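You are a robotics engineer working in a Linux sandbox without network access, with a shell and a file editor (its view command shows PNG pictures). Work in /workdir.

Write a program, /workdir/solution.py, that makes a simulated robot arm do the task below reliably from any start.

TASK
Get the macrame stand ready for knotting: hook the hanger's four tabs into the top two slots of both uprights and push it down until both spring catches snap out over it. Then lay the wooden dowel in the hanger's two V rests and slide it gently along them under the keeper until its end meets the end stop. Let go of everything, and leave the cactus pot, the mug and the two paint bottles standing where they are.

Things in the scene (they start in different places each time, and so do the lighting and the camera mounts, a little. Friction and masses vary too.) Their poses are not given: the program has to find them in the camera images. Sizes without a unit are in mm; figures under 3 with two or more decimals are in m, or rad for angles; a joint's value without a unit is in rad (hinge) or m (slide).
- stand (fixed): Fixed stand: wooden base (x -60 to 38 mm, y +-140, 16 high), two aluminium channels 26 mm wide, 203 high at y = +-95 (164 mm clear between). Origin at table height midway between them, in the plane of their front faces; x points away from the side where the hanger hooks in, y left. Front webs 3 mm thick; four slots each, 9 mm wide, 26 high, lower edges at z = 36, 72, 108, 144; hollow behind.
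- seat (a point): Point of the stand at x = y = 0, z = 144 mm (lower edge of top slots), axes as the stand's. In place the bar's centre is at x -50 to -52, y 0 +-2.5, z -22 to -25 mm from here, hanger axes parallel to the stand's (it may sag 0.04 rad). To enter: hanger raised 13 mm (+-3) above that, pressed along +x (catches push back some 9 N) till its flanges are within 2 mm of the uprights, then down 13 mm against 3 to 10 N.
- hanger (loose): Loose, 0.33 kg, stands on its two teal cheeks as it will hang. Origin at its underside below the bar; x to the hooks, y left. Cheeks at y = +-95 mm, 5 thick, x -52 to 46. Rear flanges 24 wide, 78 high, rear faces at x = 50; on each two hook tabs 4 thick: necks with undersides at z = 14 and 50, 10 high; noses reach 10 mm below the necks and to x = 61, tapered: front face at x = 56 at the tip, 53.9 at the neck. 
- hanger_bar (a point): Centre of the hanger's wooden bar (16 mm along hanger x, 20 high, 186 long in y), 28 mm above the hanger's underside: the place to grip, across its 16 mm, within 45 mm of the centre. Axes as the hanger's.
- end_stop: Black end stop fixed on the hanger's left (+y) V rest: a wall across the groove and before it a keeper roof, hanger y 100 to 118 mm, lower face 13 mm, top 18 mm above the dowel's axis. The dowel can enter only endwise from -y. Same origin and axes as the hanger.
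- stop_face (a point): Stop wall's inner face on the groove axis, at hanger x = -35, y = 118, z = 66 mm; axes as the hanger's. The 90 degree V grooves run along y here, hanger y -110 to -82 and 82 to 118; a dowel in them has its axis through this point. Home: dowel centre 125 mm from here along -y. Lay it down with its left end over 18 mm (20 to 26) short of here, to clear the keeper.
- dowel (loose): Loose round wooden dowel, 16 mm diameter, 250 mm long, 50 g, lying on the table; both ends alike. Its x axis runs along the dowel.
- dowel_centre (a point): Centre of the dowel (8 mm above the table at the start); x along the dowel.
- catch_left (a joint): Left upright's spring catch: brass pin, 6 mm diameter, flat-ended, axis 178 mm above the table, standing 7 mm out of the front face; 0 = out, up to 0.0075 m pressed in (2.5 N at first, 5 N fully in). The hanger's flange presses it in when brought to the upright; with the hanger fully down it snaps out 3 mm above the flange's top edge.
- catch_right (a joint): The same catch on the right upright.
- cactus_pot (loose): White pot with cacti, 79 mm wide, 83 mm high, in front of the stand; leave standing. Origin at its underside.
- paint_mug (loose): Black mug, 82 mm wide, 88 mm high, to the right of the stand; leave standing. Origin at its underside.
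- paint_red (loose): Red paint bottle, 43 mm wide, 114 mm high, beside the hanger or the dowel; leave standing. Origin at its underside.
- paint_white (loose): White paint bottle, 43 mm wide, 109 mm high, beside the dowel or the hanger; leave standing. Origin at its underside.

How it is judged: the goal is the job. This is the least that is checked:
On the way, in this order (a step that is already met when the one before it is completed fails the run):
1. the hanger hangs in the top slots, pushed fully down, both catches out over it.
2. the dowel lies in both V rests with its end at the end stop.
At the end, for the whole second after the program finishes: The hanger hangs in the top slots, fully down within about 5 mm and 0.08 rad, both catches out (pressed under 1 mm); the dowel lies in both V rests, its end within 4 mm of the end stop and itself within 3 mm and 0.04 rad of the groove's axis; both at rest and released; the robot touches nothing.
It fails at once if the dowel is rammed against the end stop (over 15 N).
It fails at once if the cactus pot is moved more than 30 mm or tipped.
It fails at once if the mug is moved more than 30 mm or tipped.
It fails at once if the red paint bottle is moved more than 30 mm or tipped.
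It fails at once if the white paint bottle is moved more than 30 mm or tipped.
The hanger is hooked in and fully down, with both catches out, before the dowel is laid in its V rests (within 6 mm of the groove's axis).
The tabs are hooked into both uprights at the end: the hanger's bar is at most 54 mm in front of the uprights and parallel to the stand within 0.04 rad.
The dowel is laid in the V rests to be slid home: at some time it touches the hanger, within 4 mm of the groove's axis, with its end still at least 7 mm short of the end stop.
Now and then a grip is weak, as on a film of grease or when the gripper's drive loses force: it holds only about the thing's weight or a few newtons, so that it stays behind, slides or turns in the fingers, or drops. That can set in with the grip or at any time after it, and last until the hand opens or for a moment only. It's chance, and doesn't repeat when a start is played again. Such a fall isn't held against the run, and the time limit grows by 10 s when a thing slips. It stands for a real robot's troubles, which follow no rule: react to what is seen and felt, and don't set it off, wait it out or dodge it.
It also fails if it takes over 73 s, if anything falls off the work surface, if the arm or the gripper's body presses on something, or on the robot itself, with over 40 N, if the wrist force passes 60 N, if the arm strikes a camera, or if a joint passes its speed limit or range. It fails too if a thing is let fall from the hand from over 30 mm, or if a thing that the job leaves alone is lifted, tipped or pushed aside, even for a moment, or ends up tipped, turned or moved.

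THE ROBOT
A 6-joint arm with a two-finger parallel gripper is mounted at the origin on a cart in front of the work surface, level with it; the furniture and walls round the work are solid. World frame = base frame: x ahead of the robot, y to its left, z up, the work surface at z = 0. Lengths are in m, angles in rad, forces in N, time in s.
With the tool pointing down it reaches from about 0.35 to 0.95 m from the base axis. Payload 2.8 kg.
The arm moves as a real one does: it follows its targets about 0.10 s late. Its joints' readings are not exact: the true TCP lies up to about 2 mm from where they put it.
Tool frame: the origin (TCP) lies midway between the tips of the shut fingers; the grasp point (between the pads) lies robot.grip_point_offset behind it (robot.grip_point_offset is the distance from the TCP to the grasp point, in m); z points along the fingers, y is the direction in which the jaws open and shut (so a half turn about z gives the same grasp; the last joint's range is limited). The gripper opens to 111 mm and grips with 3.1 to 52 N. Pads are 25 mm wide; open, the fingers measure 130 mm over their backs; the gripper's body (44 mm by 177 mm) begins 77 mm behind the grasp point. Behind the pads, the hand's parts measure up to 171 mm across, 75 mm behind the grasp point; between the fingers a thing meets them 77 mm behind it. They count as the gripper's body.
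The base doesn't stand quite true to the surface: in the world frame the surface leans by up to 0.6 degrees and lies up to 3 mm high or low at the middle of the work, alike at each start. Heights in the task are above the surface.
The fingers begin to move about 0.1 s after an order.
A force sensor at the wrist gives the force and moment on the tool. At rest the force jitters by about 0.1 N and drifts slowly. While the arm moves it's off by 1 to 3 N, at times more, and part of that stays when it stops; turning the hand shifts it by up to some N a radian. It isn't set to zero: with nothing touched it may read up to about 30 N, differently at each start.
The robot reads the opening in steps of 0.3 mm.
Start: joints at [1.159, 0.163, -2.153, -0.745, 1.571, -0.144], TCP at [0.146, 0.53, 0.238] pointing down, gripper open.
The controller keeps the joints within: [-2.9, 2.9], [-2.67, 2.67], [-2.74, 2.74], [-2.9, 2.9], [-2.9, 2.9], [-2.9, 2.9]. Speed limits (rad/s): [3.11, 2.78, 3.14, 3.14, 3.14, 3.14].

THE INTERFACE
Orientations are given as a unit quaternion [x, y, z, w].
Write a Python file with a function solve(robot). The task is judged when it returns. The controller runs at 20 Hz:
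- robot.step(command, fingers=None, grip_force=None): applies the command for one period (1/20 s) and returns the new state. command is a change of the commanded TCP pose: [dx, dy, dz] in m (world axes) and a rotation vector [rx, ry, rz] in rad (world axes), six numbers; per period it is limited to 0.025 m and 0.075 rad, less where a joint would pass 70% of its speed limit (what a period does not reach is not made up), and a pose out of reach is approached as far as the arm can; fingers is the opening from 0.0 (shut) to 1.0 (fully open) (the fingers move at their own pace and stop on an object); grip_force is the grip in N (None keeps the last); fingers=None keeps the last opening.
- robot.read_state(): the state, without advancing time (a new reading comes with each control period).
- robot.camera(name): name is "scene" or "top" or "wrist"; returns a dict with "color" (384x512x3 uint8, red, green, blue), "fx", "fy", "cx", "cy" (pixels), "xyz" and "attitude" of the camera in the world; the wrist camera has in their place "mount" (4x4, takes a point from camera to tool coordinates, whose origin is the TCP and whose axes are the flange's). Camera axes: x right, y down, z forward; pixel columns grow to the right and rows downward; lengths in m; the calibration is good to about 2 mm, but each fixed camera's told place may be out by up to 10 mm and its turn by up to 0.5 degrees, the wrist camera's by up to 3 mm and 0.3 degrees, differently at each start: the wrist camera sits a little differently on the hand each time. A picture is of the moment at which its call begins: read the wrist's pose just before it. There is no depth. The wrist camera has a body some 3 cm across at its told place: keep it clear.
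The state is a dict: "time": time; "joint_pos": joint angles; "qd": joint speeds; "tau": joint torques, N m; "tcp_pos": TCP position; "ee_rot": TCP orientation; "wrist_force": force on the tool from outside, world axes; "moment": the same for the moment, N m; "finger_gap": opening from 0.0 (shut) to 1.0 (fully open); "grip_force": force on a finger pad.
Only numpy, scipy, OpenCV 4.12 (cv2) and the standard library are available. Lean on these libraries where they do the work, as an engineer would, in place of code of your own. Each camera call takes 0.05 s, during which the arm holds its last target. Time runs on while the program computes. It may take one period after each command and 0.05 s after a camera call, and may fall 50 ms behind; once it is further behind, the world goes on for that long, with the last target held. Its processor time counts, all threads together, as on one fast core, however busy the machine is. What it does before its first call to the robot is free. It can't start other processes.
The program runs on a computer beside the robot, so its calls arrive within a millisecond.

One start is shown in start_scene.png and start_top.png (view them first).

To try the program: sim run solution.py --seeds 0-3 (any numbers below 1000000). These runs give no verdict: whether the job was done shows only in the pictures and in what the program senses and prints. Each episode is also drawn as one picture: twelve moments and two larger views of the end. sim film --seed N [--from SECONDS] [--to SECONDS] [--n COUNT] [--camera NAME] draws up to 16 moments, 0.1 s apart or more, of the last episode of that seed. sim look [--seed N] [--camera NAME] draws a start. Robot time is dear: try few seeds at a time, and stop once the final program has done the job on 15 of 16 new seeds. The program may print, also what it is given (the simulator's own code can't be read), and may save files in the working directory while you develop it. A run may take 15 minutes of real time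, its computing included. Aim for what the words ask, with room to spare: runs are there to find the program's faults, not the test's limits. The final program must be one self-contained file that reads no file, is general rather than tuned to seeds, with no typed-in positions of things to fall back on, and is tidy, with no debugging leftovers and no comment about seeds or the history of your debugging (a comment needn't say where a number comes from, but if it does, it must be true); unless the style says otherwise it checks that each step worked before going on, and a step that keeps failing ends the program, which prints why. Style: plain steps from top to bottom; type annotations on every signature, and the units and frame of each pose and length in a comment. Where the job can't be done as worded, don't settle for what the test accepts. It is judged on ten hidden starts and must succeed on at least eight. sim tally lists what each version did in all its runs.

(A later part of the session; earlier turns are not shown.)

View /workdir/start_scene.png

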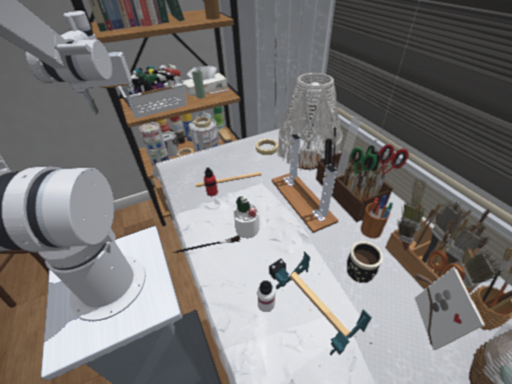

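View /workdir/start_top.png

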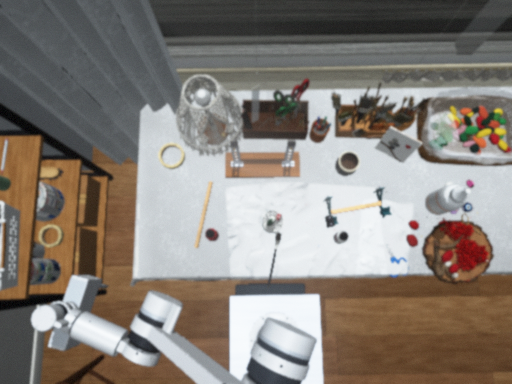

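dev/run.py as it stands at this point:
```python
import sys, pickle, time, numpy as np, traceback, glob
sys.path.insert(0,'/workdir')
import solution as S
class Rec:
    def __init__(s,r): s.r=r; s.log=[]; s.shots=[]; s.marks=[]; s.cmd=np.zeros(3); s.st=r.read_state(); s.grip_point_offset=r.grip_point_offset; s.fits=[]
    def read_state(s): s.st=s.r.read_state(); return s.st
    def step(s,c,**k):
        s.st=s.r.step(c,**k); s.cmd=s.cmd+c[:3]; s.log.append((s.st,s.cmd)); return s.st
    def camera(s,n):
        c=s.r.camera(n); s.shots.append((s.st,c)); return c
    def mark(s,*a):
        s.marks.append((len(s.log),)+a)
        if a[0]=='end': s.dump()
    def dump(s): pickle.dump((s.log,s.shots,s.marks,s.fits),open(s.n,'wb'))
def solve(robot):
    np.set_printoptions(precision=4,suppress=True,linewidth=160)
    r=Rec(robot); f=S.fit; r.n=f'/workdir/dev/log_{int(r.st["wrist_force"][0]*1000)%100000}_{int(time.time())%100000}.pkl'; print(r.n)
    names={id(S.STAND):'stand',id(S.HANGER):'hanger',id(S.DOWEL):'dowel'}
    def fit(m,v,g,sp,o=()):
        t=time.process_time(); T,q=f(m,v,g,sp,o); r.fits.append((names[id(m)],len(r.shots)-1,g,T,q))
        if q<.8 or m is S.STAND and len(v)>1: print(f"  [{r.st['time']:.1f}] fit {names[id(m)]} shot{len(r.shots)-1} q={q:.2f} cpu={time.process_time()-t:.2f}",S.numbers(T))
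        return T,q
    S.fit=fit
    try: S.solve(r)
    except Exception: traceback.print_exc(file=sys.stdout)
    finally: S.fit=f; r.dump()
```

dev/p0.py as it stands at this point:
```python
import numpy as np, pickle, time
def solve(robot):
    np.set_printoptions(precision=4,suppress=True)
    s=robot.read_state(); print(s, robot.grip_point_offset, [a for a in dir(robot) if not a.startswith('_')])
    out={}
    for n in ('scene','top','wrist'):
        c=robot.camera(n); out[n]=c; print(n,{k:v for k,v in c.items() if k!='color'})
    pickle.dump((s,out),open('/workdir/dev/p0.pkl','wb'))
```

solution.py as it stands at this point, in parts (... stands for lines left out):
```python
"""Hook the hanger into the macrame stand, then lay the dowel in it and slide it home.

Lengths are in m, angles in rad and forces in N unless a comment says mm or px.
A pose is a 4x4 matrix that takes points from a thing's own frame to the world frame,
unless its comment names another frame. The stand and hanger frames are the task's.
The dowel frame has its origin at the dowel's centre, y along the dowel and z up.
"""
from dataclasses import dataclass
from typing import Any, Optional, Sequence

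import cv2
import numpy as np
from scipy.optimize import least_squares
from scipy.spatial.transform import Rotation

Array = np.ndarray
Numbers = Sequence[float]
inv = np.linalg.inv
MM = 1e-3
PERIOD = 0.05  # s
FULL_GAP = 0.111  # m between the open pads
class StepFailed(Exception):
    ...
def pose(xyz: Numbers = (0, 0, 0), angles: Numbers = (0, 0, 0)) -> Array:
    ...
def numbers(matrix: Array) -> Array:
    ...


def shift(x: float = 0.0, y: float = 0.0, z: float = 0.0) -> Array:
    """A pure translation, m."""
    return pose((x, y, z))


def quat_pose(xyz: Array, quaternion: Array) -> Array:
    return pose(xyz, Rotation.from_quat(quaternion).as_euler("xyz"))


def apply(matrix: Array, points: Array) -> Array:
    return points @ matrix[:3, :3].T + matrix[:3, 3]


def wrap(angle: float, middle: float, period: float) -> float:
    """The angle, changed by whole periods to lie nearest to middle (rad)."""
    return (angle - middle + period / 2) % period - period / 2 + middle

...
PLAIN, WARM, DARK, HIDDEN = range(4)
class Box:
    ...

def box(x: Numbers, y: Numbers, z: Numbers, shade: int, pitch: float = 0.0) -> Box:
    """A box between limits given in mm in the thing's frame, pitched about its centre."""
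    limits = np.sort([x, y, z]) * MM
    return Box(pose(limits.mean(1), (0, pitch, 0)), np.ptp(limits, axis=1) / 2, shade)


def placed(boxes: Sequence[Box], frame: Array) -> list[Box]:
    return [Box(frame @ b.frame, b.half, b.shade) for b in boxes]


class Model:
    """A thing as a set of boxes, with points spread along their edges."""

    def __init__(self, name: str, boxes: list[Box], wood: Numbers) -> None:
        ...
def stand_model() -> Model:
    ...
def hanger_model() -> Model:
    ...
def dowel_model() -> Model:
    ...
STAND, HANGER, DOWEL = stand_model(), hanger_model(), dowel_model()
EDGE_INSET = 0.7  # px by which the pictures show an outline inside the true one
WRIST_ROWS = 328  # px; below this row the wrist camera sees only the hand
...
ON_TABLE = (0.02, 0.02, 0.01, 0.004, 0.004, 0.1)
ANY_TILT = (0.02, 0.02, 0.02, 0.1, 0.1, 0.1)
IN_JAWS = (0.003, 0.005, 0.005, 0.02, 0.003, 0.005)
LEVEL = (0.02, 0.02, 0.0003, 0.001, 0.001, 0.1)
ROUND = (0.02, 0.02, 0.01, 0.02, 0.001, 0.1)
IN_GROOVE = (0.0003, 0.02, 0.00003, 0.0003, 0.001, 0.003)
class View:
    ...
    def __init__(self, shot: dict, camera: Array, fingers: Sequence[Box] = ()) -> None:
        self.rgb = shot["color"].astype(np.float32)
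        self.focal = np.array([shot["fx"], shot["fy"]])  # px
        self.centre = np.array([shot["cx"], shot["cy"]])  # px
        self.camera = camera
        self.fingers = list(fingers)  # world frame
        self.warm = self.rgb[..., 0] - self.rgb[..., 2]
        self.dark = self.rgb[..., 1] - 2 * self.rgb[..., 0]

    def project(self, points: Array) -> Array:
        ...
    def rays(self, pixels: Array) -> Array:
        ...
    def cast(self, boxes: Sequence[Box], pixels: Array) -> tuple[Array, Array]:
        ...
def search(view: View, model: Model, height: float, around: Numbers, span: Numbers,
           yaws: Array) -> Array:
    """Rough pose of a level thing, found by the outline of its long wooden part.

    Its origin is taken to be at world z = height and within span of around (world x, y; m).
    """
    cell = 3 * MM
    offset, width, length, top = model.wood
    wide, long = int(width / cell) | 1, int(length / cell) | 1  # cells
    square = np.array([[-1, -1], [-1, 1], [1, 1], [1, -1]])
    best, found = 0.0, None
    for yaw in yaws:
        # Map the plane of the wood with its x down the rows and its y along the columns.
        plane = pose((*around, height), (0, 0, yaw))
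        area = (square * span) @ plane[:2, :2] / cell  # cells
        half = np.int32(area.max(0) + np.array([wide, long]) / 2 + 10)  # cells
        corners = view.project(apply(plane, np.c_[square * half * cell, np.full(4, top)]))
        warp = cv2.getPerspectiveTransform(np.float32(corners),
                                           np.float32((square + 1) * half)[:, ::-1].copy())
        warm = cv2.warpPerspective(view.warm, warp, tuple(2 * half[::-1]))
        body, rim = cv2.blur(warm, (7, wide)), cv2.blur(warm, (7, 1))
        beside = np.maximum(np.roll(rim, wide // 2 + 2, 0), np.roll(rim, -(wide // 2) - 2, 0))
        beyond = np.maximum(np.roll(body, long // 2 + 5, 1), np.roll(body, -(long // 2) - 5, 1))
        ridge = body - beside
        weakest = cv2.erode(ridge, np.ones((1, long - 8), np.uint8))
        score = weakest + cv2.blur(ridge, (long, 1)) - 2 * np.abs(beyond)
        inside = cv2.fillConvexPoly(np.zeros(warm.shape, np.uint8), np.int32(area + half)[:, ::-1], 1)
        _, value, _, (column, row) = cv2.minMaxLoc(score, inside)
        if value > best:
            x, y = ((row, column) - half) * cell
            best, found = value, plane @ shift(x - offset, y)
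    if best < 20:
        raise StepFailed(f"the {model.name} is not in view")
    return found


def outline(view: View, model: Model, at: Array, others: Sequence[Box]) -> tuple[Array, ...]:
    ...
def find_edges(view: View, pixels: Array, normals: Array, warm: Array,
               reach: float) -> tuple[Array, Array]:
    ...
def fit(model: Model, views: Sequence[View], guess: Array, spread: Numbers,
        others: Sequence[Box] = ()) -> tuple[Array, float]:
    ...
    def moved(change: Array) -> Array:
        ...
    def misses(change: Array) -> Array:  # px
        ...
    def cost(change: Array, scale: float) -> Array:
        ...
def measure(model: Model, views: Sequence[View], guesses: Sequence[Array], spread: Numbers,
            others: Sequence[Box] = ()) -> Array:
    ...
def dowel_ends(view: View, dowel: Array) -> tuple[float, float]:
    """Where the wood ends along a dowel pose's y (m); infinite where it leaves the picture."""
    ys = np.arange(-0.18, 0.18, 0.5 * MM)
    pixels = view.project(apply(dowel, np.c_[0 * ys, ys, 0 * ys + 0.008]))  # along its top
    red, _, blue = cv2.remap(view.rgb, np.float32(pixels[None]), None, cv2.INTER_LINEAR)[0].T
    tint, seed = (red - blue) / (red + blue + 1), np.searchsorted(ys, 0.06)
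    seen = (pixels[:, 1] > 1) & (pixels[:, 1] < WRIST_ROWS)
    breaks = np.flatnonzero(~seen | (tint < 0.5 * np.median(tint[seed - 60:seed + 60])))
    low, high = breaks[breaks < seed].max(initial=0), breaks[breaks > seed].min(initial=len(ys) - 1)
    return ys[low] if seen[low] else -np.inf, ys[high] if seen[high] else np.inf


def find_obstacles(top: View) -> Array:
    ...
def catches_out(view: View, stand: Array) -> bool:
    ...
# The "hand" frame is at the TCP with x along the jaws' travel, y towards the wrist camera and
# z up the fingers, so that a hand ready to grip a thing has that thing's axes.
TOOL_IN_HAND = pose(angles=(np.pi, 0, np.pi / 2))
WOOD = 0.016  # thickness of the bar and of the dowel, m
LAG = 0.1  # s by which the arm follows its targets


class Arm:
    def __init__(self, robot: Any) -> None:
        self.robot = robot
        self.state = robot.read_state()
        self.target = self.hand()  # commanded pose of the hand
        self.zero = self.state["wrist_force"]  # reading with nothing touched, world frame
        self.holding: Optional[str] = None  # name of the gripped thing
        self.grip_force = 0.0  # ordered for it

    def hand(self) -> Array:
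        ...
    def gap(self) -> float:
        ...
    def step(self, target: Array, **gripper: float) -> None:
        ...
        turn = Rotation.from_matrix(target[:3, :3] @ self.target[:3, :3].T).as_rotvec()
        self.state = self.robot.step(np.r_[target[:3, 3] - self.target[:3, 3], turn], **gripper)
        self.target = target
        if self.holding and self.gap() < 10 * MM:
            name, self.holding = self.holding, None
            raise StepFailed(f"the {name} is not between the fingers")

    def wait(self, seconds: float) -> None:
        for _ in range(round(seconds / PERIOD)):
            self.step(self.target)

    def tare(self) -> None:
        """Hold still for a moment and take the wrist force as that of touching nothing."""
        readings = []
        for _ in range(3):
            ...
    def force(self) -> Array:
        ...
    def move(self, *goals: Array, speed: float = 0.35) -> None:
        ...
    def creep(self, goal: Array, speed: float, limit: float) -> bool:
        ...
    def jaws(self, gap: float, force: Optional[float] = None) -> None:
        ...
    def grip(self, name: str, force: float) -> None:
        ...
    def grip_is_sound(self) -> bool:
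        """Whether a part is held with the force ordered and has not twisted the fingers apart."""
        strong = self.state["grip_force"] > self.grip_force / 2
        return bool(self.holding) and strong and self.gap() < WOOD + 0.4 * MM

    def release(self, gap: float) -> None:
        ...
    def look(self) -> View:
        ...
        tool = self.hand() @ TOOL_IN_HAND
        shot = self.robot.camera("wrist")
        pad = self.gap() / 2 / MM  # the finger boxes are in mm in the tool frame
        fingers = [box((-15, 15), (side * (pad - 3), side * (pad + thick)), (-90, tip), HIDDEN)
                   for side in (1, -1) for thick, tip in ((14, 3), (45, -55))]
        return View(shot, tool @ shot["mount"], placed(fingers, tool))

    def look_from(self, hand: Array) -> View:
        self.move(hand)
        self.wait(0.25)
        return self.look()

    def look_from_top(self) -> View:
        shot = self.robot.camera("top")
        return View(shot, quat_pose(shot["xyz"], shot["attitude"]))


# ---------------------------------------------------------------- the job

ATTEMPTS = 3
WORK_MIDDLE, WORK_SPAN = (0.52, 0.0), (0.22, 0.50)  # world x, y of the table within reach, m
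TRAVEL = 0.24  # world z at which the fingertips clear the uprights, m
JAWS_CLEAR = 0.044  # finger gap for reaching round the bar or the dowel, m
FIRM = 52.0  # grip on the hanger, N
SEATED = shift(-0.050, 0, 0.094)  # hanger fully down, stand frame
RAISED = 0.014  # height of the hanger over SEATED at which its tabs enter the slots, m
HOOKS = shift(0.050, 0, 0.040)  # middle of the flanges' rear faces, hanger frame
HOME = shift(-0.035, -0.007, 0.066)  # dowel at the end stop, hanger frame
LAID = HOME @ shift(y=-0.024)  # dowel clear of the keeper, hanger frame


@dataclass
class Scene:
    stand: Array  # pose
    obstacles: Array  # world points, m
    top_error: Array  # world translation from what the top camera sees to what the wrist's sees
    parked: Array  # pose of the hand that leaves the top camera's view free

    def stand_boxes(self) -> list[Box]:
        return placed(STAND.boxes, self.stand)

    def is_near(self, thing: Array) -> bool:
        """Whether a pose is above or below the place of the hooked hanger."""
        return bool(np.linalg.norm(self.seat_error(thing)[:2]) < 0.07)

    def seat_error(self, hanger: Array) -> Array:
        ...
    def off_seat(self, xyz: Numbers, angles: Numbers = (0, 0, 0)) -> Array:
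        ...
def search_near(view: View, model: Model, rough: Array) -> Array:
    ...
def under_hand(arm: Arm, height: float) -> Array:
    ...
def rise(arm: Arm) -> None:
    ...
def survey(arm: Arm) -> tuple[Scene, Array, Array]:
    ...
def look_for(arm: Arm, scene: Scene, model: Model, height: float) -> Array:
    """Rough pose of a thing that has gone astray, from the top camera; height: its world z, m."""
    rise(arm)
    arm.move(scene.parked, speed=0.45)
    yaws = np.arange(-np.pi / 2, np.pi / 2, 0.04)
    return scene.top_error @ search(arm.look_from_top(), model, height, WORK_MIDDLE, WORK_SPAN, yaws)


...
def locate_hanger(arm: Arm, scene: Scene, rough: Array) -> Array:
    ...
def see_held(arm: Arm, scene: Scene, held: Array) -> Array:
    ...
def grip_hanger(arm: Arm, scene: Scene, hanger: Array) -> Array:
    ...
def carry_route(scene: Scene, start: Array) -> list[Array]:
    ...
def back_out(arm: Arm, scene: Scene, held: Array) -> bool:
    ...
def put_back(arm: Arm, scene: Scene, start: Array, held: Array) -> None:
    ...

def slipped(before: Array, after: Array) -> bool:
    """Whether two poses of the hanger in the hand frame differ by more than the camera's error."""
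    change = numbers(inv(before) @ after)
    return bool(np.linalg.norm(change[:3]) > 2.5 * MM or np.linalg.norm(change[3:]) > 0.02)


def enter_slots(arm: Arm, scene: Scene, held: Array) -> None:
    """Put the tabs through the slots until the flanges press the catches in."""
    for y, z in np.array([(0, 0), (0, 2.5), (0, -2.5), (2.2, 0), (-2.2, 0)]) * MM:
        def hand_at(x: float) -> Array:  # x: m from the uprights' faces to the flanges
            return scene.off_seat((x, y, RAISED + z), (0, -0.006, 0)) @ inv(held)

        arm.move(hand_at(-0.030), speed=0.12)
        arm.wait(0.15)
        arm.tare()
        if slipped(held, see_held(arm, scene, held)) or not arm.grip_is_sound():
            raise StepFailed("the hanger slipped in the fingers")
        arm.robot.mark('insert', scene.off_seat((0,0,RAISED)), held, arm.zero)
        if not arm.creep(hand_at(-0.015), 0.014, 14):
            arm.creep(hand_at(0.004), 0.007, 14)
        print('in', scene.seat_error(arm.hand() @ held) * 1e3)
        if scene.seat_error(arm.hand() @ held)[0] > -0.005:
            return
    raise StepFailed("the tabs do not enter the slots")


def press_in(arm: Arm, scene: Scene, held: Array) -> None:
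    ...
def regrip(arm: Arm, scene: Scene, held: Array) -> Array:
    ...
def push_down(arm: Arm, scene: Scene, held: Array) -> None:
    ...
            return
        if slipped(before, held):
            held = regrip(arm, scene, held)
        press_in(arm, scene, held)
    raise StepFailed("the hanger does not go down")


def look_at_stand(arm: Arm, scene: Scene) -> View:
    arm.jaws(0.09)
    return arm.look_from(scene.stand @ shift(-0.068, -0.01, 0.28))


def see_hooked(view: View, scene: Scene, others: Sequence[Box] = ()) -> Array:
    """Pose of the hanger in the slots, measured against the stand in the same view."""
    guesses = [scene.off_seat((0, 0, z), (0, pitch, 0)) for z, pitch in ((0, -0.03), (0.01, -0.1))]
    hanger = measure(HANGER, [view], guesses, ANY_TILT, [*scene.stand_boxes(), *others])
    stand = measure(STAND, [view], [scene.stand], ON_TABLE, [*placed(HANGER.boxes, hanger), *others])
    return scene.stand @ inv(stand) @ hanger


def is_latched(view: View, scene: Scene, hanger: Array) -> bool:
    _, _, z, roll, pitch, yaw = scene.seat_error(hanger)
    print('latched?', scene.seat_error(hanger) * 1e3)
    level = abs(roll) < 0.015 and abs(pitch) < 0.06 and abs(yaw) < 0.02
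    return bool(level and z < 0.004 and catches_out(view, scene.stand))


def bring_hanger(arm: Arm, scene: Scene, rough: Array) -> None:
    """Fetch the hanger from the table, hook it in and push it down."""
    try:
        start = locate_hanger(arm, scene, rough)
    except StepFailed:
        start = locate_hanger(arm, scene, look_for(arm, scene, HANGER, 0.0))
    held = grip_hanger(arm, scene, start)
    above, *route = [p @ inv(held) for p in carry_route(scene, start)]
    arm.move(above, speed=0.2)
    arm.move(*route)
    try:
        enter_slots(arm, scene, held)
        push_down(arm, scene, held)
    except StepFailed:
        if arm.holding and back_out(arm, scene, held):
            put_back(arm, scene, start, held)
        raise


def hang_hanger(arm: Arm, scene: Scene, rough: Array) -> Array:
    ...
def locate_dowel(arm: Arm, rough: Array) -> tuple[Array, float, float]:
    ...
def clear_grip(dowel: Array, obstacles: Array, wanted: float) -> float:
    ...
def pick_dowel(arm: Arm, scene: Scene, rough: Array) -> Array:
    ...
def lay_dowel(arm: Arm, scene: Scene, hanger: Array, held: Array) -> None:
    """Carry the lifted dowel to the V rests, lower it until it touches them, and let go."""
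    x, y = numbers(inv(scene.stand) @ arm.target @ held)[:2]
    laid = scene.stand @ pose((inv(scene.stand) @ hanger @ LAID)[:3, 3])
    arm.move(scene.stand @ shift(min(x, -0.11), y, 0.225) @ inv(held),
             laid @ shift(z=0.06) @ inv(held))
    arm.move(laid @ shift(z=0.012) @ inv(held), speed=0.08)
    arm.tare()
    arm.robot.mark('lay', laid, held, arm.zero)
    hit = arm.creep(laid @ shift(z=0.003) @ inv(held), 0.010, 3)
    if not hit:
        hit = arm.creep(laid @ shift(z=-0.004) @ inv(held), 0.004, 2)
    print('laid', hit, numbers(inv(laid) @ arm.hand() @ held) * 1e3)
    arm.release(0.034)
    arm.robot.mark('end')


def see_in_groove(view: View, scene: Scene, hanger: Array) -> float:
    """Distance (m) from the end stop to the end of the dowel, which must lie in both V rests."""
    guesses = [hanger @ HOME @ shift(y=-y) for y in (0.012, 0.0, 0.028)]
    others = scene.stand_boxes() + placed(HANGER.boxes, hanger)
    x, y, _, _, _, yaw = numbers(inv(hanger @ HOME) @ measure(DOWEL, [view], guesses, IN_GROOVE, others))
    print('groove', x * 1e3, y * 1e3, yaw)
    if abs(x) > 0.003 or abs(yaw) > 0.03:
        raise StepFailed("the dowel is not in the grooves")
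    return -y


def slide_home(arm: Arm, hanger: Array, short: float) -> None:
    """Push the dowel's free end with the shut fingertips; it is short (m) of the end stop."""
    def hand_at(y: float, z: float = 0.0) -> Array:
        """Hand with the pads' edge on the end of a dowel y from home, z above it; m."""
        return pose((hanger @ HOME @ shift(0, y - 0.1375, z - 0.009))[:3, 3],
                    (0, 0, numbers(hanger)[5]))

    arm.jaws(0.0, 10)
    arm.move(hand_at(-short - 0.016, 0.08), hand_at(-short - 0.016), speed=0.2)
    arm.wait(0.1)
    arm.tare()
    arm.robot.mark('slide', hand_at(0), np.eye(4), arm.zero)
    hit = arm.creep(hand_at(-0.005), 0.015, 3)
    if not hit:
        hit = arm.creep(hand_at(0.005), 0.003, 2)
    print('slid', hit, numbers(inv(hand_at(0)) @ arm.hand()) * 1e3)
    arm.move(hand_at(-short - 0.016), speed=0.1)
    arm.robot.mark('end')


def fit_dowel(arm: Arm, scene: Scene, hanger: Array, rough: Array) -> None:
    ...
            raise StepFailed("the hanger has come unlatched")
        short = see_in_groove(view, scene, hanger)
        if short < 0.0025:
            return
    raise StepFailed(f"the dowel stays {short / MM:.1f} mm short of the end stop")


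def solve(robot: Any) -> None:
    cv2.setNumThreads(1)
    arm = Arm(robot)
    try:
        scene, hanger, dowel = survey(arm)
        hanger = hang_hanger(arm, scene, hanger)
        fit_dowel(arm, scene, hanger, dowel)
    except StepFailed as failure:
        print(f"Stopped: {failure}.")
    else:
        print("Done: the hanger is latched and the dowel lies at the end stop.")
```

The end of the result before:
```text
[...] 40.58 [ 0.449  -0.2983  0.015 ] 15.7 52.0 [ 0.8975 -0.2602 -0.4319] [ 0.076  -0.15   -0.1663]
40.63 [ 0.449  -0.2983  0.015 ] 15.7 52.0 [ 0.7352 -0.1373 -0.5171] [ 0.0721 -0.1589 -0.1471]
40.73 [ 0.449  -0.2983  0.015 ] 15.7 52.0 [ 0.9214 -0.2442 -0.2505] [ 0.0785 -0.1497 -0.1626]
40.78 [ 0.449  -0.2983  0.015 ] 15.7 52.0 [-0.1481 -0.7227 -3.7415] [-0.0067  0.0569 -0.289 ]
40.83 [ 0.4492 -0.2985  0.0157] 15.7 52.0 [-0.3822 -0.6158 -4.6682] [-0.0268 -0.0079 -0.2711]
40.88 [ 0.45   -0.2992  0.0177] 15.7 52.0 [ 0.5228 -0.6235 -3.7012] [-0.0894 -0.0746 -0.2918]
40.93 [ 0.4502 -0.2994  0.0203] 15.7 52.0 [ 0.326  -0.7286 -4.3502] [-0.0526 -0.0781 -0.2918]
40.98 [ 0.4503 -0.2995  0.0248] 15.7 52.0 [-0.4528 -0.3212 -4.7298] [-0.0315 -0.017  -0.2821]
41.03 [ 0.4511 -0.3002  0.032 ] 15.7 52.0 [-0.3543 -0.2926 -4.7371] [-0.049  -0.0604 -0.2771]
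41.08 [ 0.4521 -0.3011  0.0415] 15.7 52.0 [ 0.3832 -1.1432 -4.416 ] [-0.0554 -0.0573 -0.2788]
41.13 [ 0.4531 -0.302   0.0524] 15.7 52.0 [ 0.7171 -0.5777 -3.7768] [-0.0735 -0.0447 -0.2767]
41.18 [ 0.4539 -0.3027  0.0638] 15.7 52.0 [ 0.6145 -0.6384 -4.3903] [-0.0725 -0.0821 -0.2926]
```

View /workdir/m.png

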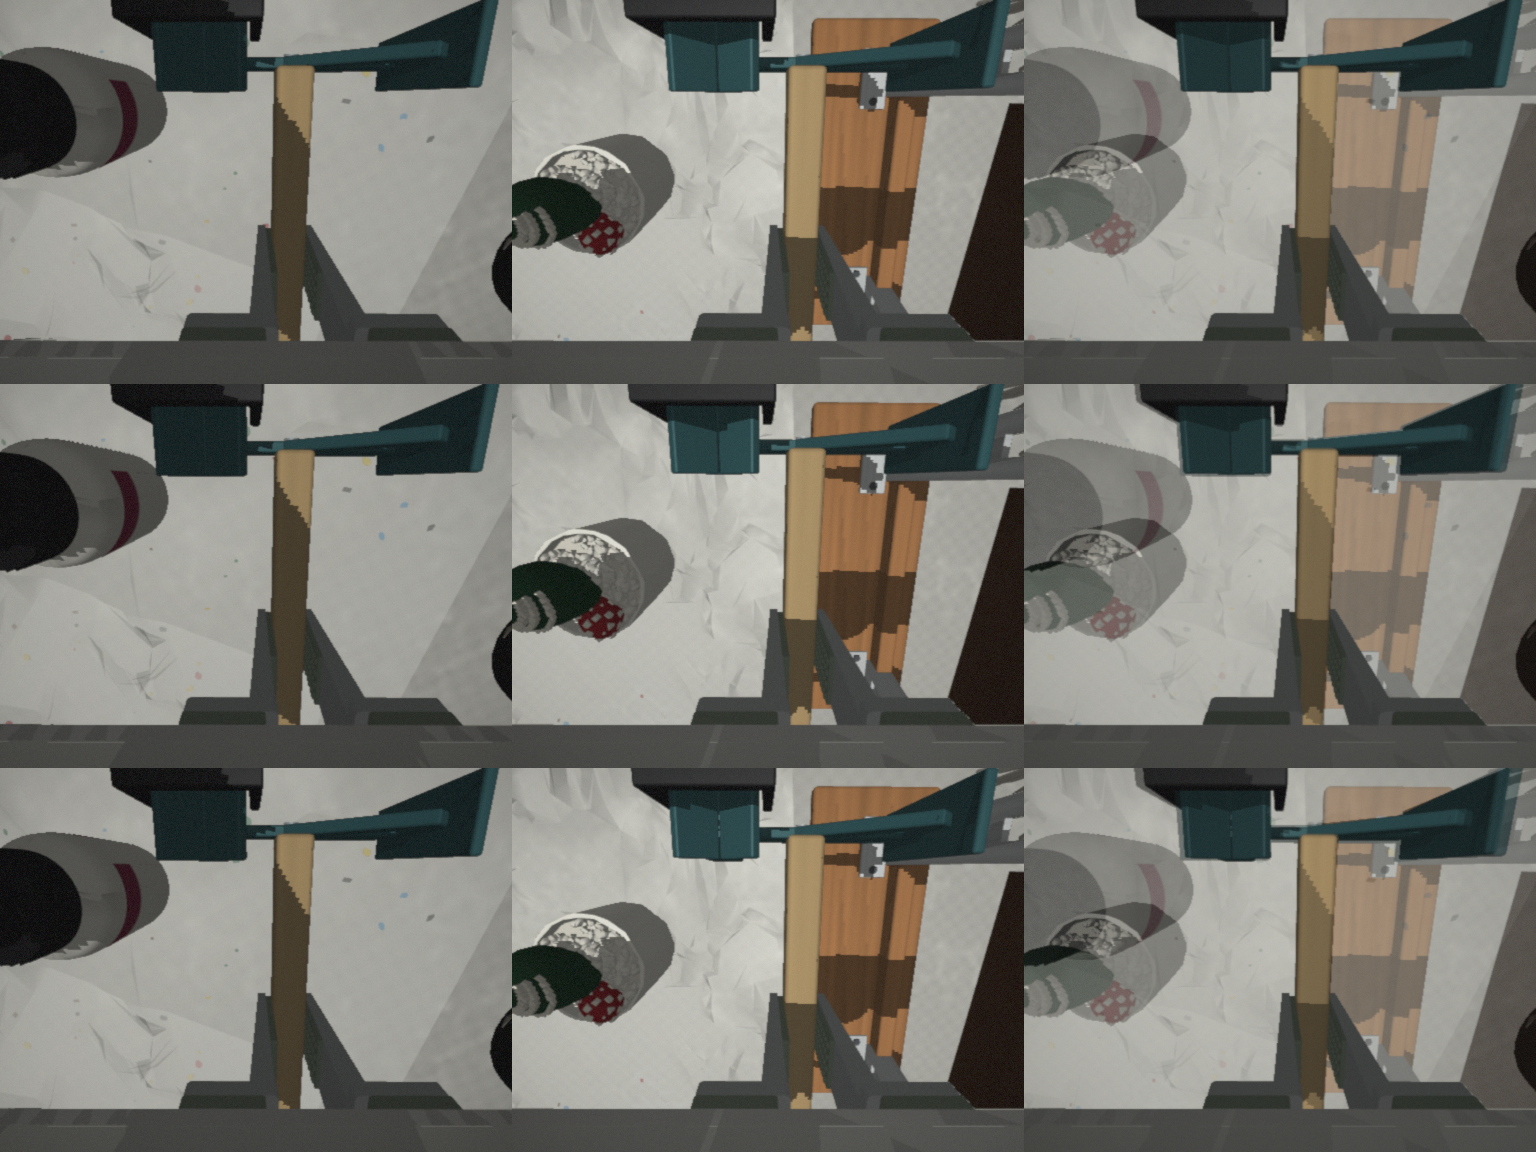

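```bash
cd /workdir && sim tally | tail -3; python3 - <<'E'
import pickle,glob,os,numpy as np,cv2
np.set_printoptions(precision=3,suppress=True,linewidth=160)
f=max(glob.glob('dev/log_*.pkl'),key=os.path.getmtime)
log,shots,marks,fits=pickle.load(open(f,'rb'))
z=log[0][0]['wrist_force']
for st,c in log:
    t=st['time']
    if 41.1<t<44.2: print(round(t,2),st['tcp_pos'],round(st['finger_gap']*111,1),round(st['grip_force'],1),st['wrist_force']-z, st['moment']-log[0][0]['moment'])
E
```

```text
version 8, dev/inj.py: 2 runs, on seeds 13-14; peak wrist force 33 N, highest fall 111 mm, largest shift of a thing to be left alone 0 mm
version 9, dev/inj.py: 9 runs, on seeds 14-18; peak wrist force 67 N, highest fall 170 mm, largest shift of a thing to be left alone 0 mm
The program as it stands hasn't run.
41.13 [ 0.453 -0.302  0.052] 15.7 52.0 [ 0.717 -0.578 -3.777] [-0.074 -0.045 -0.277]
41.18 [ 0.454 -0.303  0.064] 15.7 52.0 [ 0.615 -0.638 -4.39 ] [-0.072 -0.082 -0.293]
41.23 [ 0.454 -0.303  0.075] 15.7 52.0 [ 0.687 -0.753 -4.097] [-0.073 -0.076 -0.269]
41.28 [ 0.454 -0.303  0.085] 15.7 52.0 [ 0.184 -0.344 -3.579] [-0.044 -0.026 -0.24 ]
41.33 [ 0.453 -0.302  0.095] 16.0 29.1 [ 0.525 -1.13  -2.737] [-0.038 -0.049 -0.256]
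41.38 [ 0.452 -0.301  0.104] 15.7 52.0 [ 0.641 -0.727 -2.996] [-0.063 -0.084 -0.284]
41.43 [ 0.451 -0.3    0.113] 15.7 52.0 [-0.491 -0.536 -3.857] [-0.029 -0.001 -0.279]
41.48 [ 0.45  -0.299  0.123] 15.7 52.0 [-0.636 -0.047 -3.628] [-0.036 -0.012 -0.285]
41.53 [ 0.45  -0.3    0.133] 15.7 52.0 [-0.198 -0.384 -3.59 ] [-0.065 -0.047 -0.292]
41.58 [ 0.451 -0.3    0.142] 15.7 52.0 [ 0.705 -0.713 -3.189] [-0.061 -0.032 -0.282]
41.63 [ 0.451 -0.3    0.151] 15.7 52.0 [ 0.566 -1.457 -2.672] [-0.055 -0.031 -0.284]
41.68 [ 0.451 -0.3    0.159] 15.7 52.0 [ 0.625 -0.585 -2.967] [-0.045 -0.039 -0.286]
41.73 [ 0.451 -0.3    0.164] 15.7 52.0 [ 0.072 -0.496 -2.482] [-0.077 -0.062 -0.278]
41.78 [ 0.451 -0.3    0.166] 15.7 52.0 [ 0.312 -0.612 -2.201] [-0.092 -0.059 -0.284]
41.83 [ 0.451 -0.3    0.166] 15.7 52.0 [ 0.403 -0.895 -3.601] [-0.094 -0.084 -0.269]
41.88 [ 0.45  -0.299  0.165] 15.7 52.0 [ 0.399 -0.696 -3.487] [-0.054 -0.023 -0.276]
41.93 [ 0.45  -0.299  0.165] 15.7 52.0 [ 0.225 -0.398 -3.604] [-0.072 -0.045 -0.243]
41.98 [ 0.45  -0.299  0.165] 15.7 52.0 [-0.103 -1.487 -3.506] [-0.131  0.019 -0.268]
42.03 [ 0.451 -0.296  0.164] 15.7 52.0 [ 0.462 -2.662 -3.45 ] [-0.277 -0.087 -0.244]
42.08 [ 0.45  -0.29   0.162] 15.7 52.0 [-0.193 -2.639 -3.238] [-0.25  -0.062 -0.228]
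42.13 [ 0.449 -0.28   0.159] 15.7 52.0 [-0.516 -1.548 -3.298] [-0.212 -0.035 -0.246]
42.18 [ 0.449 -0.267  0.158] 15.7 52.0 [-0.513 -2.033 -3.305] [-0.144  0.018 -0.227]
42.23 [ 0.45  -0.254  0.158] 15.7 52.0 [-0.076 -0.693 -2.475] [-0.133 -0.009 -0.212]
42.28 [ 0.452 -0.24   0.158] 15.7 52.0 [-0.369 -1.37  -3.7  ] [-0.127 -0.017 -0.205]
42.33 [ 0.455 -0.225  0.159] 15.7 52.0 [-0.316 -1.412 -3.508] [-0.117 -0.022 -0.19 ]
42.38 [ 0.459 -0.209  0.159] 15.7 52.0 [ 0.497 -0.334 -3.676] [-0.113 -0.016 -0.187]
42.43 [ 0.463 -0.193  0.159] 15.7 52.0 [ 0.779 -1.539 -3.08 ] [-0.079 -0.044 -0.165]
42.48 [ 0.468 -0.176  0.158] 15.7 52.0 [ 1.09  -0.24  -3.088] [-0.079 -0.062 -0.169]
42.53 [ 0.473 -0.159  0.157] 15.7 52.0 [ 0.071 -0.717 -2.407] [-0.069 -0.066 -0.166]
42.58 [ 0.478 -0.143  0.157] 15.7 52.0 [ 0.253 -0.402 -3.606] [-0.071 -0.042 -0.161]
42.63 [ 0.484 -0.126  0.158] 15.7 52.0 [ 1.059 -0.729 -1.768] [-0.093 -0.101 -0.173]
42.68 [ 0.488 -0.109  0.158] 15.7 52.0 [ 0.171 -0.105 -1.948] [-0.075 -0.1   -0.172]
42.73 [ 0.492 -0.091  0.157] 15.7 52.0 [ 0.036 -0.513 -2.359] [-0.055 -0.073 -0.166]
42.78 [ 0.495 -0.074  0.155] 15.7 52.0 [-0.096  0.367 -4.311] [-0.046  0.013 -0.167]
42.83 [ 0.5   -0.057  0.155] 15.7 52.0 [ 0.131 -0.454 -4.854] [-0.048 -0.045 -0.174]
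42.88 [ 0.505 -0.041  0.154] 15.7 52.0 [ 0.732  0.173 -3.34 ] [-0.015 -0.071 -0.161]
42.93 [ 0.51  -0.025  0.154] 15.7 52.0 [ 1.354  0.137 -3.951] [ 0.027 -0.075 -0.184]
42.98 [ 0.514 -0.011  0.153] 15.7 52.0 [ 1.157  1.121 -3.775] [ 0.087 -0.093 -0.184]
43.03 [0.518 0.    0.153] 15.7 52.0 [ 1.071  1.503 -3.17 ] [ 0.128 -0.109 -0.195]
43.08 [0.52  0.008 0.153] 15.7 52.0 [ 0.998  1.162 -3.652] [ 0.102 -0.111 -0.189]
43.13 [0.522 0.013 0.152] 15.7 52.0 [ 0.149  0.915 -3.387] [ 0.079 -0.096 -0.192]
43.18 [0.522 0.015 0.152] 15.7 52.0 [ 0.458  0.291 -3.436] [ 0.023 -0.067 -0.162]
43.23 [0.523 0.016 0.152] 15.7 52.0 [ 0.308 -0.543 -3.504] [-0.036 -0.06  -0.171]
43.28 [0.523 0.016 0.152] 15.7 52.0 [ 0.228 -0.804 -3.097] [-0.064 -0.04  -0.167]
43.33 [0.523 0.016 0.152] 15.7 52.0 [ 0.095 -0.992 -2.635] [-0.081 -0.04  -0.155]
43.38 [0.524 0.017 0.15 ] 15.7 52.0 [-0.771 -0.807 -3.17 ] [-0.069  0.066 -0.164]
43.43 [0.526 0.017 0.148] 15.7 52.0 [-0.69  -1.141 -3.026] [-0.087  0.015 -0.171]
43.48 [0.53  0.017 0.145] 15.7 52.0 [-0.075 -1.099 -2.856] [-0.078 -0.032 -0.165]
43.53 [0.533 0.018 0.141] 15.7 52.0 [ 0.258 -0.165 -2.339] [-0.068 -0.053 -0.171]
43.58 [0.537 0.018 0.136] 15.7 52.0 [ 0.032 -0.141 -3.988] [-0.071 -0.079 -0.177]
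43.63 [0.539 0.019 0.131] 15.7 52.0 [ 0.372 -0.206 -3.776] [-0.073 -0.088 -0.168]
43.68 [0.542 0.019 0.126] 15.7 52.0 [ 0.413 -0.347 -4.04 ] [-0.071 -0.083 -0.176]
43.73 [0.544 0.019 0.123] 15.7 52.0 [ 0.18  -0.197 -3.947] [-0.065 -0.09  -0.18 ]
43.78 [0.545 0.02  0.122] 15.7 52.0 [ 0.491 -0.707 -4.344] [-0.066 -0.069 -0.173]
43.83 [0.546 0.02  0.121] 15.7 52.0 [-0.187 -0.635 -4.081] [-0.058 -0.067 -0.192]
43.88 [0.547 0.02  0.122] 15.7 52.0 [ 0.106 -0.549 -3.279] [-0.063 -0.036 -0.18 ]
43.93 [0.547 0.02  0.122] 15.7 52.0 [-0.141 -0.396 -3.646] [-0.068 -0.052 -0.194]
43.98 [0.547 0.02  0.122] 15.7 52.0 [-0.034 -0.376 -3.632] [-0.061 -0.045 -0.174]
44.03 [0.547 0.02  0.122] 15.7 52.0 [ 0.094 -0.225 -3.409] [-0.072 -0.06  -0.176]
44.08 [0.547 0.02  0.122] 15.7 52.0 [ 0.077 -0.299 -3.581] [-0.07  -0.068 -0.183]
44.13 [0.547 0.02  0.122] 15.7 52.0 [ 0.174 -0.276 -3.597] [-0.075 -0.058 -0.189]
```

```bash
cd /workdir && python3 - <<'E'
import pickle,glob,os,numpy as np
for f in sorted(glob.glob('dev/log_*.pkl'),key=os.path.getmtime):
    try: log=pickle.load(open(f,'rb'))[0]
    except Exception as e: continue
    t=np.array([s['time'] for s,_ in log]); g=np.array([s['grip_force'] for s,_ in log]); gap=np.array([s['finger_gap']*111 for s,_ in log])
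    on=(g>1)&(gap>10)
    out=[]
    idx=np.flatnonzero(np.diff(np.r_[0,on,0]))
    for a,b in idx.reshape(-1,2):
        seg=g[a:b]; m=np.maximum.accumulate(seg)
        dips=np.flatnonzero(seg<0.9*m)
        dips=dips[dips<len(seg)-2]
        out.append(f"[{t[a]:.1f}+{t[b-1]-t[a]:.1f} max{seg.max():.0f}"+(f" dip@{t[a+dips[0]]-t[a]:.2f} n{len(dips)} first{seg[dips[0]]:.0f}" if len(dips) else "")+"]")
    print(f[8:20],' '.join(out))
E
```

```text
2451_18773.p [10.2+8.4 max52] [25.4+7.6 max25 dip@6.20 n24 first5]
7532_19092.p [9.5+12.3 max52 dip@12.20 n2 first4]
99386_19092. [9.4+14.3 max52] [32.2+10.8 max25 dip@5.70 n101 first5]
81352_19092. [9.5+14.4 max52] [30.9+9.9 max26 dip@0.05 n106 first2]
7532_19536.p [9.3+9.2 max52] [26.5+6.4 max12]
81352_19536. [9.2+9.7 max52] [26.2+5.8 max12]
99386_19536. [9.1+9.4 max52] [27.0+7.1 max12]
99722_19642. [9.1+9.4 max52] [25.5+5.5 max12]
3764_19643.p [9.1+9.3 max52] [25.5+5.6 max12]
91529_19643. [9.1+9.3 max52] [25.9+6.4 max12]
4463_19642.p [9.4+7.1 max52 dip@3.00 n24 first40] [27.2+9.2 max52] [44.2+6.8 max12]
5289_19700.p [9.1+9.4 max52] [25.9+6.2 max12]
91630_19697. [9.2+0.5 max52 dip@0.20 n5 first22] [20.4+9.2 max52]
87503_19701. [9.1+9.2 max52] [25.5+5.6 max12]
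6342_19741.p [9.1+9.3 max52] [26.8+7.6 max12]
91630_20028. [9.1+9.2 max52] [26.8+5.6 max12]
96142_20107. [9.1+0.0 max52]
10313_20142. [9.3+0.0 max52]
96142_20185. [9.2+1.8 max52] [20.5+9.1 max52] [38.8+6.6 max12]
10313_20289. [9.2+3.7 max52]
10313_20457. [9.3+7.8 max52 dip@5.70 n41 first4]
96228_20501. [9.1+0.0 max3] [9.2+9.3 max52 dip@7.40 n8 first6] [22.7+3.1 max52] [34.0+5.4 max12]
21039_20625. [9.1+9.5 max52] [27.4+2.3 max12] [40.9+5.6 max12]
9096_20626.p [9.0+9.4 max52] [27.6+2.4 max12] [37.3+5.6 max12]
10313_20800. [9.3+9.1 max52 dip@5.65 n53 first3]
91079_20881. [9.1+10.5 max52 dip@7.30 n52 first3]
10313_21048. [9.3+11.5 max52 dip@6.65 n95 first11] [25.6+10.5 max52] [45.3+6.5 max12]
91079_21159. [9.1+8.6 max52 dip@7.80 n14 first6] [17.7+0.0 max1]
91079_21366. [9.2+13.2 max52 dip@7.80 n54 first6] [27.3+8.0 max52 dip@0.40 n31 first31] [40.1+8.0 max52 dip@1.25 n24 first29]
```

```bash
cd /workdir && python3 - <<'E'
import re
s=open('solution.py').read()
def rep(a,b):
    global s
    assert s.count(a)==1,(a,s.count(a))
    s=s.replace(a,b)
# strip debugging
s=re.sub(r"\n *arm\.robot\.mark\(.*","",s)
s=re.sub(r"\n *print\('.*","",s)
rep("""    hit = arm.creep(laid @ shift(z=0.003) @ inv(held), 0.010, 3)
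    if not hit:
        hit = arm.creep(""","""    if not arm.creep(laid @ shift(z=0.003) @ inv(held), 0.010, 3):
        arm.creep(""")
rep("""    hit = arm.creep(hand_at(-0.005), 0.015, 3)
    if not hit:
        hit = arm.creep(""","""    if not arm.creep(hand_at(-0.005), 0.015, 3):
        arm.creep(""")
rep('self.state["grip_force"] > self.grip_force / 2','self.state["grip_force"] > 0.8 * self.grip_force')
rep('''def enter_slots(''','''def check_carried(arm: Arm, scene: Scene, held: Array) -> Array:
    """Pose of the carried hanger in the hand frame; a small slip that has ended is allowed for."""
    seen = see_held(arm, scene, held)
    change = numbers(inv(held) @ seen)
    if not arm.grip_is_sound() or np.linalg.norm(change[:3]) > 0.008 or abs(change[3]) > 0.06:
        raise StepFailed("the hanger slipped too far on the way")
    if not slipped(held, seen):
        return held
    print("The hanger slipped a little on the way; allowing for it.")
    return seen


def enter_slots(''')
rep("""    try:
        enter_slots(arm, scene, held)
""","""    try:
        held = check_carried(arm, scene, held)
        enter_slots(arm, scene, held)
""")
# tidy
rep('''def quat_pose(xyz: Array, quaternion: Array) -> Array:
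''','''def quat_pose(xyz: Array, quaternion: Array) -> Array:
    """Pose from a position (m) and an [x, y, z, w] quaternion, both in the parent frame."""
''')
rep('''def apply(matrix: Array, points: Array) -> Array:
''','''def apply(matrix: Array, points: Array) -> Array:
    """Points (m) taken from a pose's own frame to its parent frame."""
''')
rep('''frame: Array) -> list[Box]:
''','''frame: Array) -> list[Box]:
    """The boxes of a thing at a pose, in that pose's parent frame."""
''')
rep('''    def look_from(self, hand: Array) -> View:
''','''    def look_from(self, hand: Array) -> View:
        """A wrist picture with the hand at rest at a pose."""
''')
rep('''    def look_from_top(self) -> View:
''','''    def look_from_top(self) -> View:
        """A picture from the fixed camera over the table."""
''')
rep('''    def wait(self, seconds: float) -> None:
''','''    def wait(self, seconds: float) -> None:
        """Hold the commanded pose."""
''')
rep('''class Arm:
''','''class Arm:
    """Moves, grips and pictures; all poses are of the hand in the world frame."""

''')
rep('''class Scene:
    stand''','''class Scene:
    """What the survey found, in the world frame."""

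    stand''')
rep('''    def stand_boxes(self) -> list[Box]:
''','''    def stand_boxes(self) -> list[Box]:
        """The stand's boxes in the world frame."""
''')
rep('''def look_at_stand(arm: Arm, scene: Scene) -> View:
''','''def look_at_stand(arm: Arm, scene: Scene) -> View:
    """A wrist picture of the seat and both catches from above."""
''')
rep('''def is_latched(view: View, scene: Scene, hanger: Array) -> bool:
''','''def is_latched(view: View, scene: Scene, hanger: Array) -> bool:
    """Whether the hanger's pose is level and fully down, with both catches seen out over it."""
''')
rep('''def solve(robot: Any) -> None:
''','''def solve(robot: Any) -> None:
    """Do the job, or print why it stopped."""
''')
rep('''        inside = cv2.fillConvexPoly(np.zeros(warm.shape, np.uint8), np.int32(area + half)[:, ::-1], 1)
''','''        inside = np.zeros(warm.shape, np.uint8)
        cv2.fillConvexPoly(inside, np.int32(area + half)[:, ::-1], 1)
''')
rep('''    return scene.top_error @ search(arm.look_from_top(), model, height, WORK_MIDDLE, WORK_SPAN, yaws)
''','''    rough = search(arm.look_from_top(), model, height, WORK_MIDDLE, WORK_SPAN, yaws)
    return scene.top_error @ rough
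''')
rep('''    stand = measure(STAND, [view], [scene.stand], ON_TABLE, [*placed(HANGER.boxes, hanger), *others])
''','''    in_front = [*placed(HANGER.boxes, hanger), *others]
    stand = measure(STAND, [view], [scene.stand], ON_TABLE, in_front)
''')
rep('''    x, y, _, _, _, yaw = numbers(inv(hanger @ HOME) @ measure(DOWEL, [view], guesses, IN_GROOVE, others))
''','''    dowel = measure(DOWEL, [view], guesses, IN_GROOVE, others)
    x, y, _, _, _, yaw = numbers(inv(hanger @ HOME) @ dowel)
''')
rep('''    low, high = breaks[breaks < seed].max(initial=0), breaks[breaks > seed].min(initial=len(ys) - 1)
''','''    low = breaks[breaks < seed].max(initial=0)
    high = breaks[breaks > seed].min(initial=len(ys) - 1)
''')
s=s.replace("tint, seed =","tint, on_wood =").replace("tint[seed - 60:seed + 60]","tint[on_wood - 60:on_wood + 60]").replace("< seed]","< on_wood]").replace("> seed]","> on_wood]")
rep('''The dowel frame has its origin at the dowel's centre, y along the dowel and z up.
''','''The dowel frame has its origin at the dowel's centre, y along the dowel and z up.
An offset multiplied on the right of a pose is in that pose's own frame; one multiplied on the
left is in the world frame. A pose named "held" is that of the gripped thing in the hand frame.
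''')
rep('''        self.camera = camera
''','''        self.camera = camera  # pose
''')
open('solution.py','w').write(s)
E
grep -n "seed\|mark\|print" solution.py; awk 'length>100{print FILENAME": "FNR}' solution.py; python3 -m pyflakes solution.py 2>&1 | head
cat > dev/inj2.py <<'E'
# development only: a momentary loosening during the lift
import sys; sys.path.insert(0,'/workdir'); sys.path.insert(0,'/workdir/dev')
import run, numpy as np
class Inj(run.Rec):
    t0=None; k=0; want=1.; f=None
    def step(s,c,fingers=None,grip_force=None):
        if fingers is not None: s.want=fingers
        if grip_force is not None: s.f=grip_force
        if s.t0 is None and s.st['grip_force']>50: s.t0=s.st['time']
        if s.t0 is not None and s.k<1 and s.st['time']>s.t0+0.2:
            s.k+=1; print('INJECT',s.st['time']); return super().step(c,fingers=.152)
        return super().step(c,fingers=s.want,grip_force=grip_force)
def solve(robot):
    run.Rec=Inj; run.solve(robot)
E
python3 - <<'E'
import pickle,glob,os,numpy as np
f=max(glob.glob('/workdir/dev/log_*.pkl'),key=os.path.getmtime)
log=pickle.load(open(f,'rb'))[0]
for st,c in log:
    if 9.5<st['time']<10.2 or 22.3<st['time']<22.7: print(round(st['time'],2),c[2].round(4),st['tcp_pos'][2].round(4),round(st['finger_gap']*111,1),round(st['grip_force'],1))
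E
```

```text
662:    print("The hanger slipped a little on the way; allowing for it.")
692:    print("The hanger slipped at the stand; gripping it again.")
779:            print(f"Trouble with the hanger: {failure}.")
898:            print(f"Trouble with the dowel: {failure}.")
908:            print(f"Trouble with the dowel: {failure}.")
926:    """Do the job, or print why it stopped."""
934:        print(f"Stopped: {failure}.")
936:        print("Done: the hanger is latched and the dowel lies at the end stop.")
9.53 -0.2228 0.015 15.7 43.0
9.58 -0.2228 0.015 15.7 43.0
9.63 -0.2228 0.015 15.7 52.0
9.68 -0.2228 0.015 15.7 52.0
9.73 -0.2228 0.015 15.7 52.0
9.78 -0.2228 0.015 15.7 52.0
9.88 -0.2225 0.015 15.7 52.0
9.93 -0.2214 0.0151 15.7 52.0
9.98 -0.2185 0.0156 15.7 52.0
10.03 -0.2135 0.0175 15.7 52.0
10.08 -0.2064 0.0201 15.7 52.0
10.13 -0.1976 0.0245 15.7 52.0
10.18 -0.1878 0.0318 15.7 52.0
22.33 -0.2213 0.0169 16.0 8.0
22.38 -0.2213 0.0167 16.0 8.0
22.43 -0.2213 0.0168 16.0 8.0
22.48 -0.2213 0.0168 16.0 8.0
22.53 -0.2213 0.0168 18.6 0.0
22.58 -0.2213 0.017 23.6 0.0
22.63 -0.2213 0.0171 29.4 0.0
22.68 -0.2213 0.0172 35.4 0.0
```

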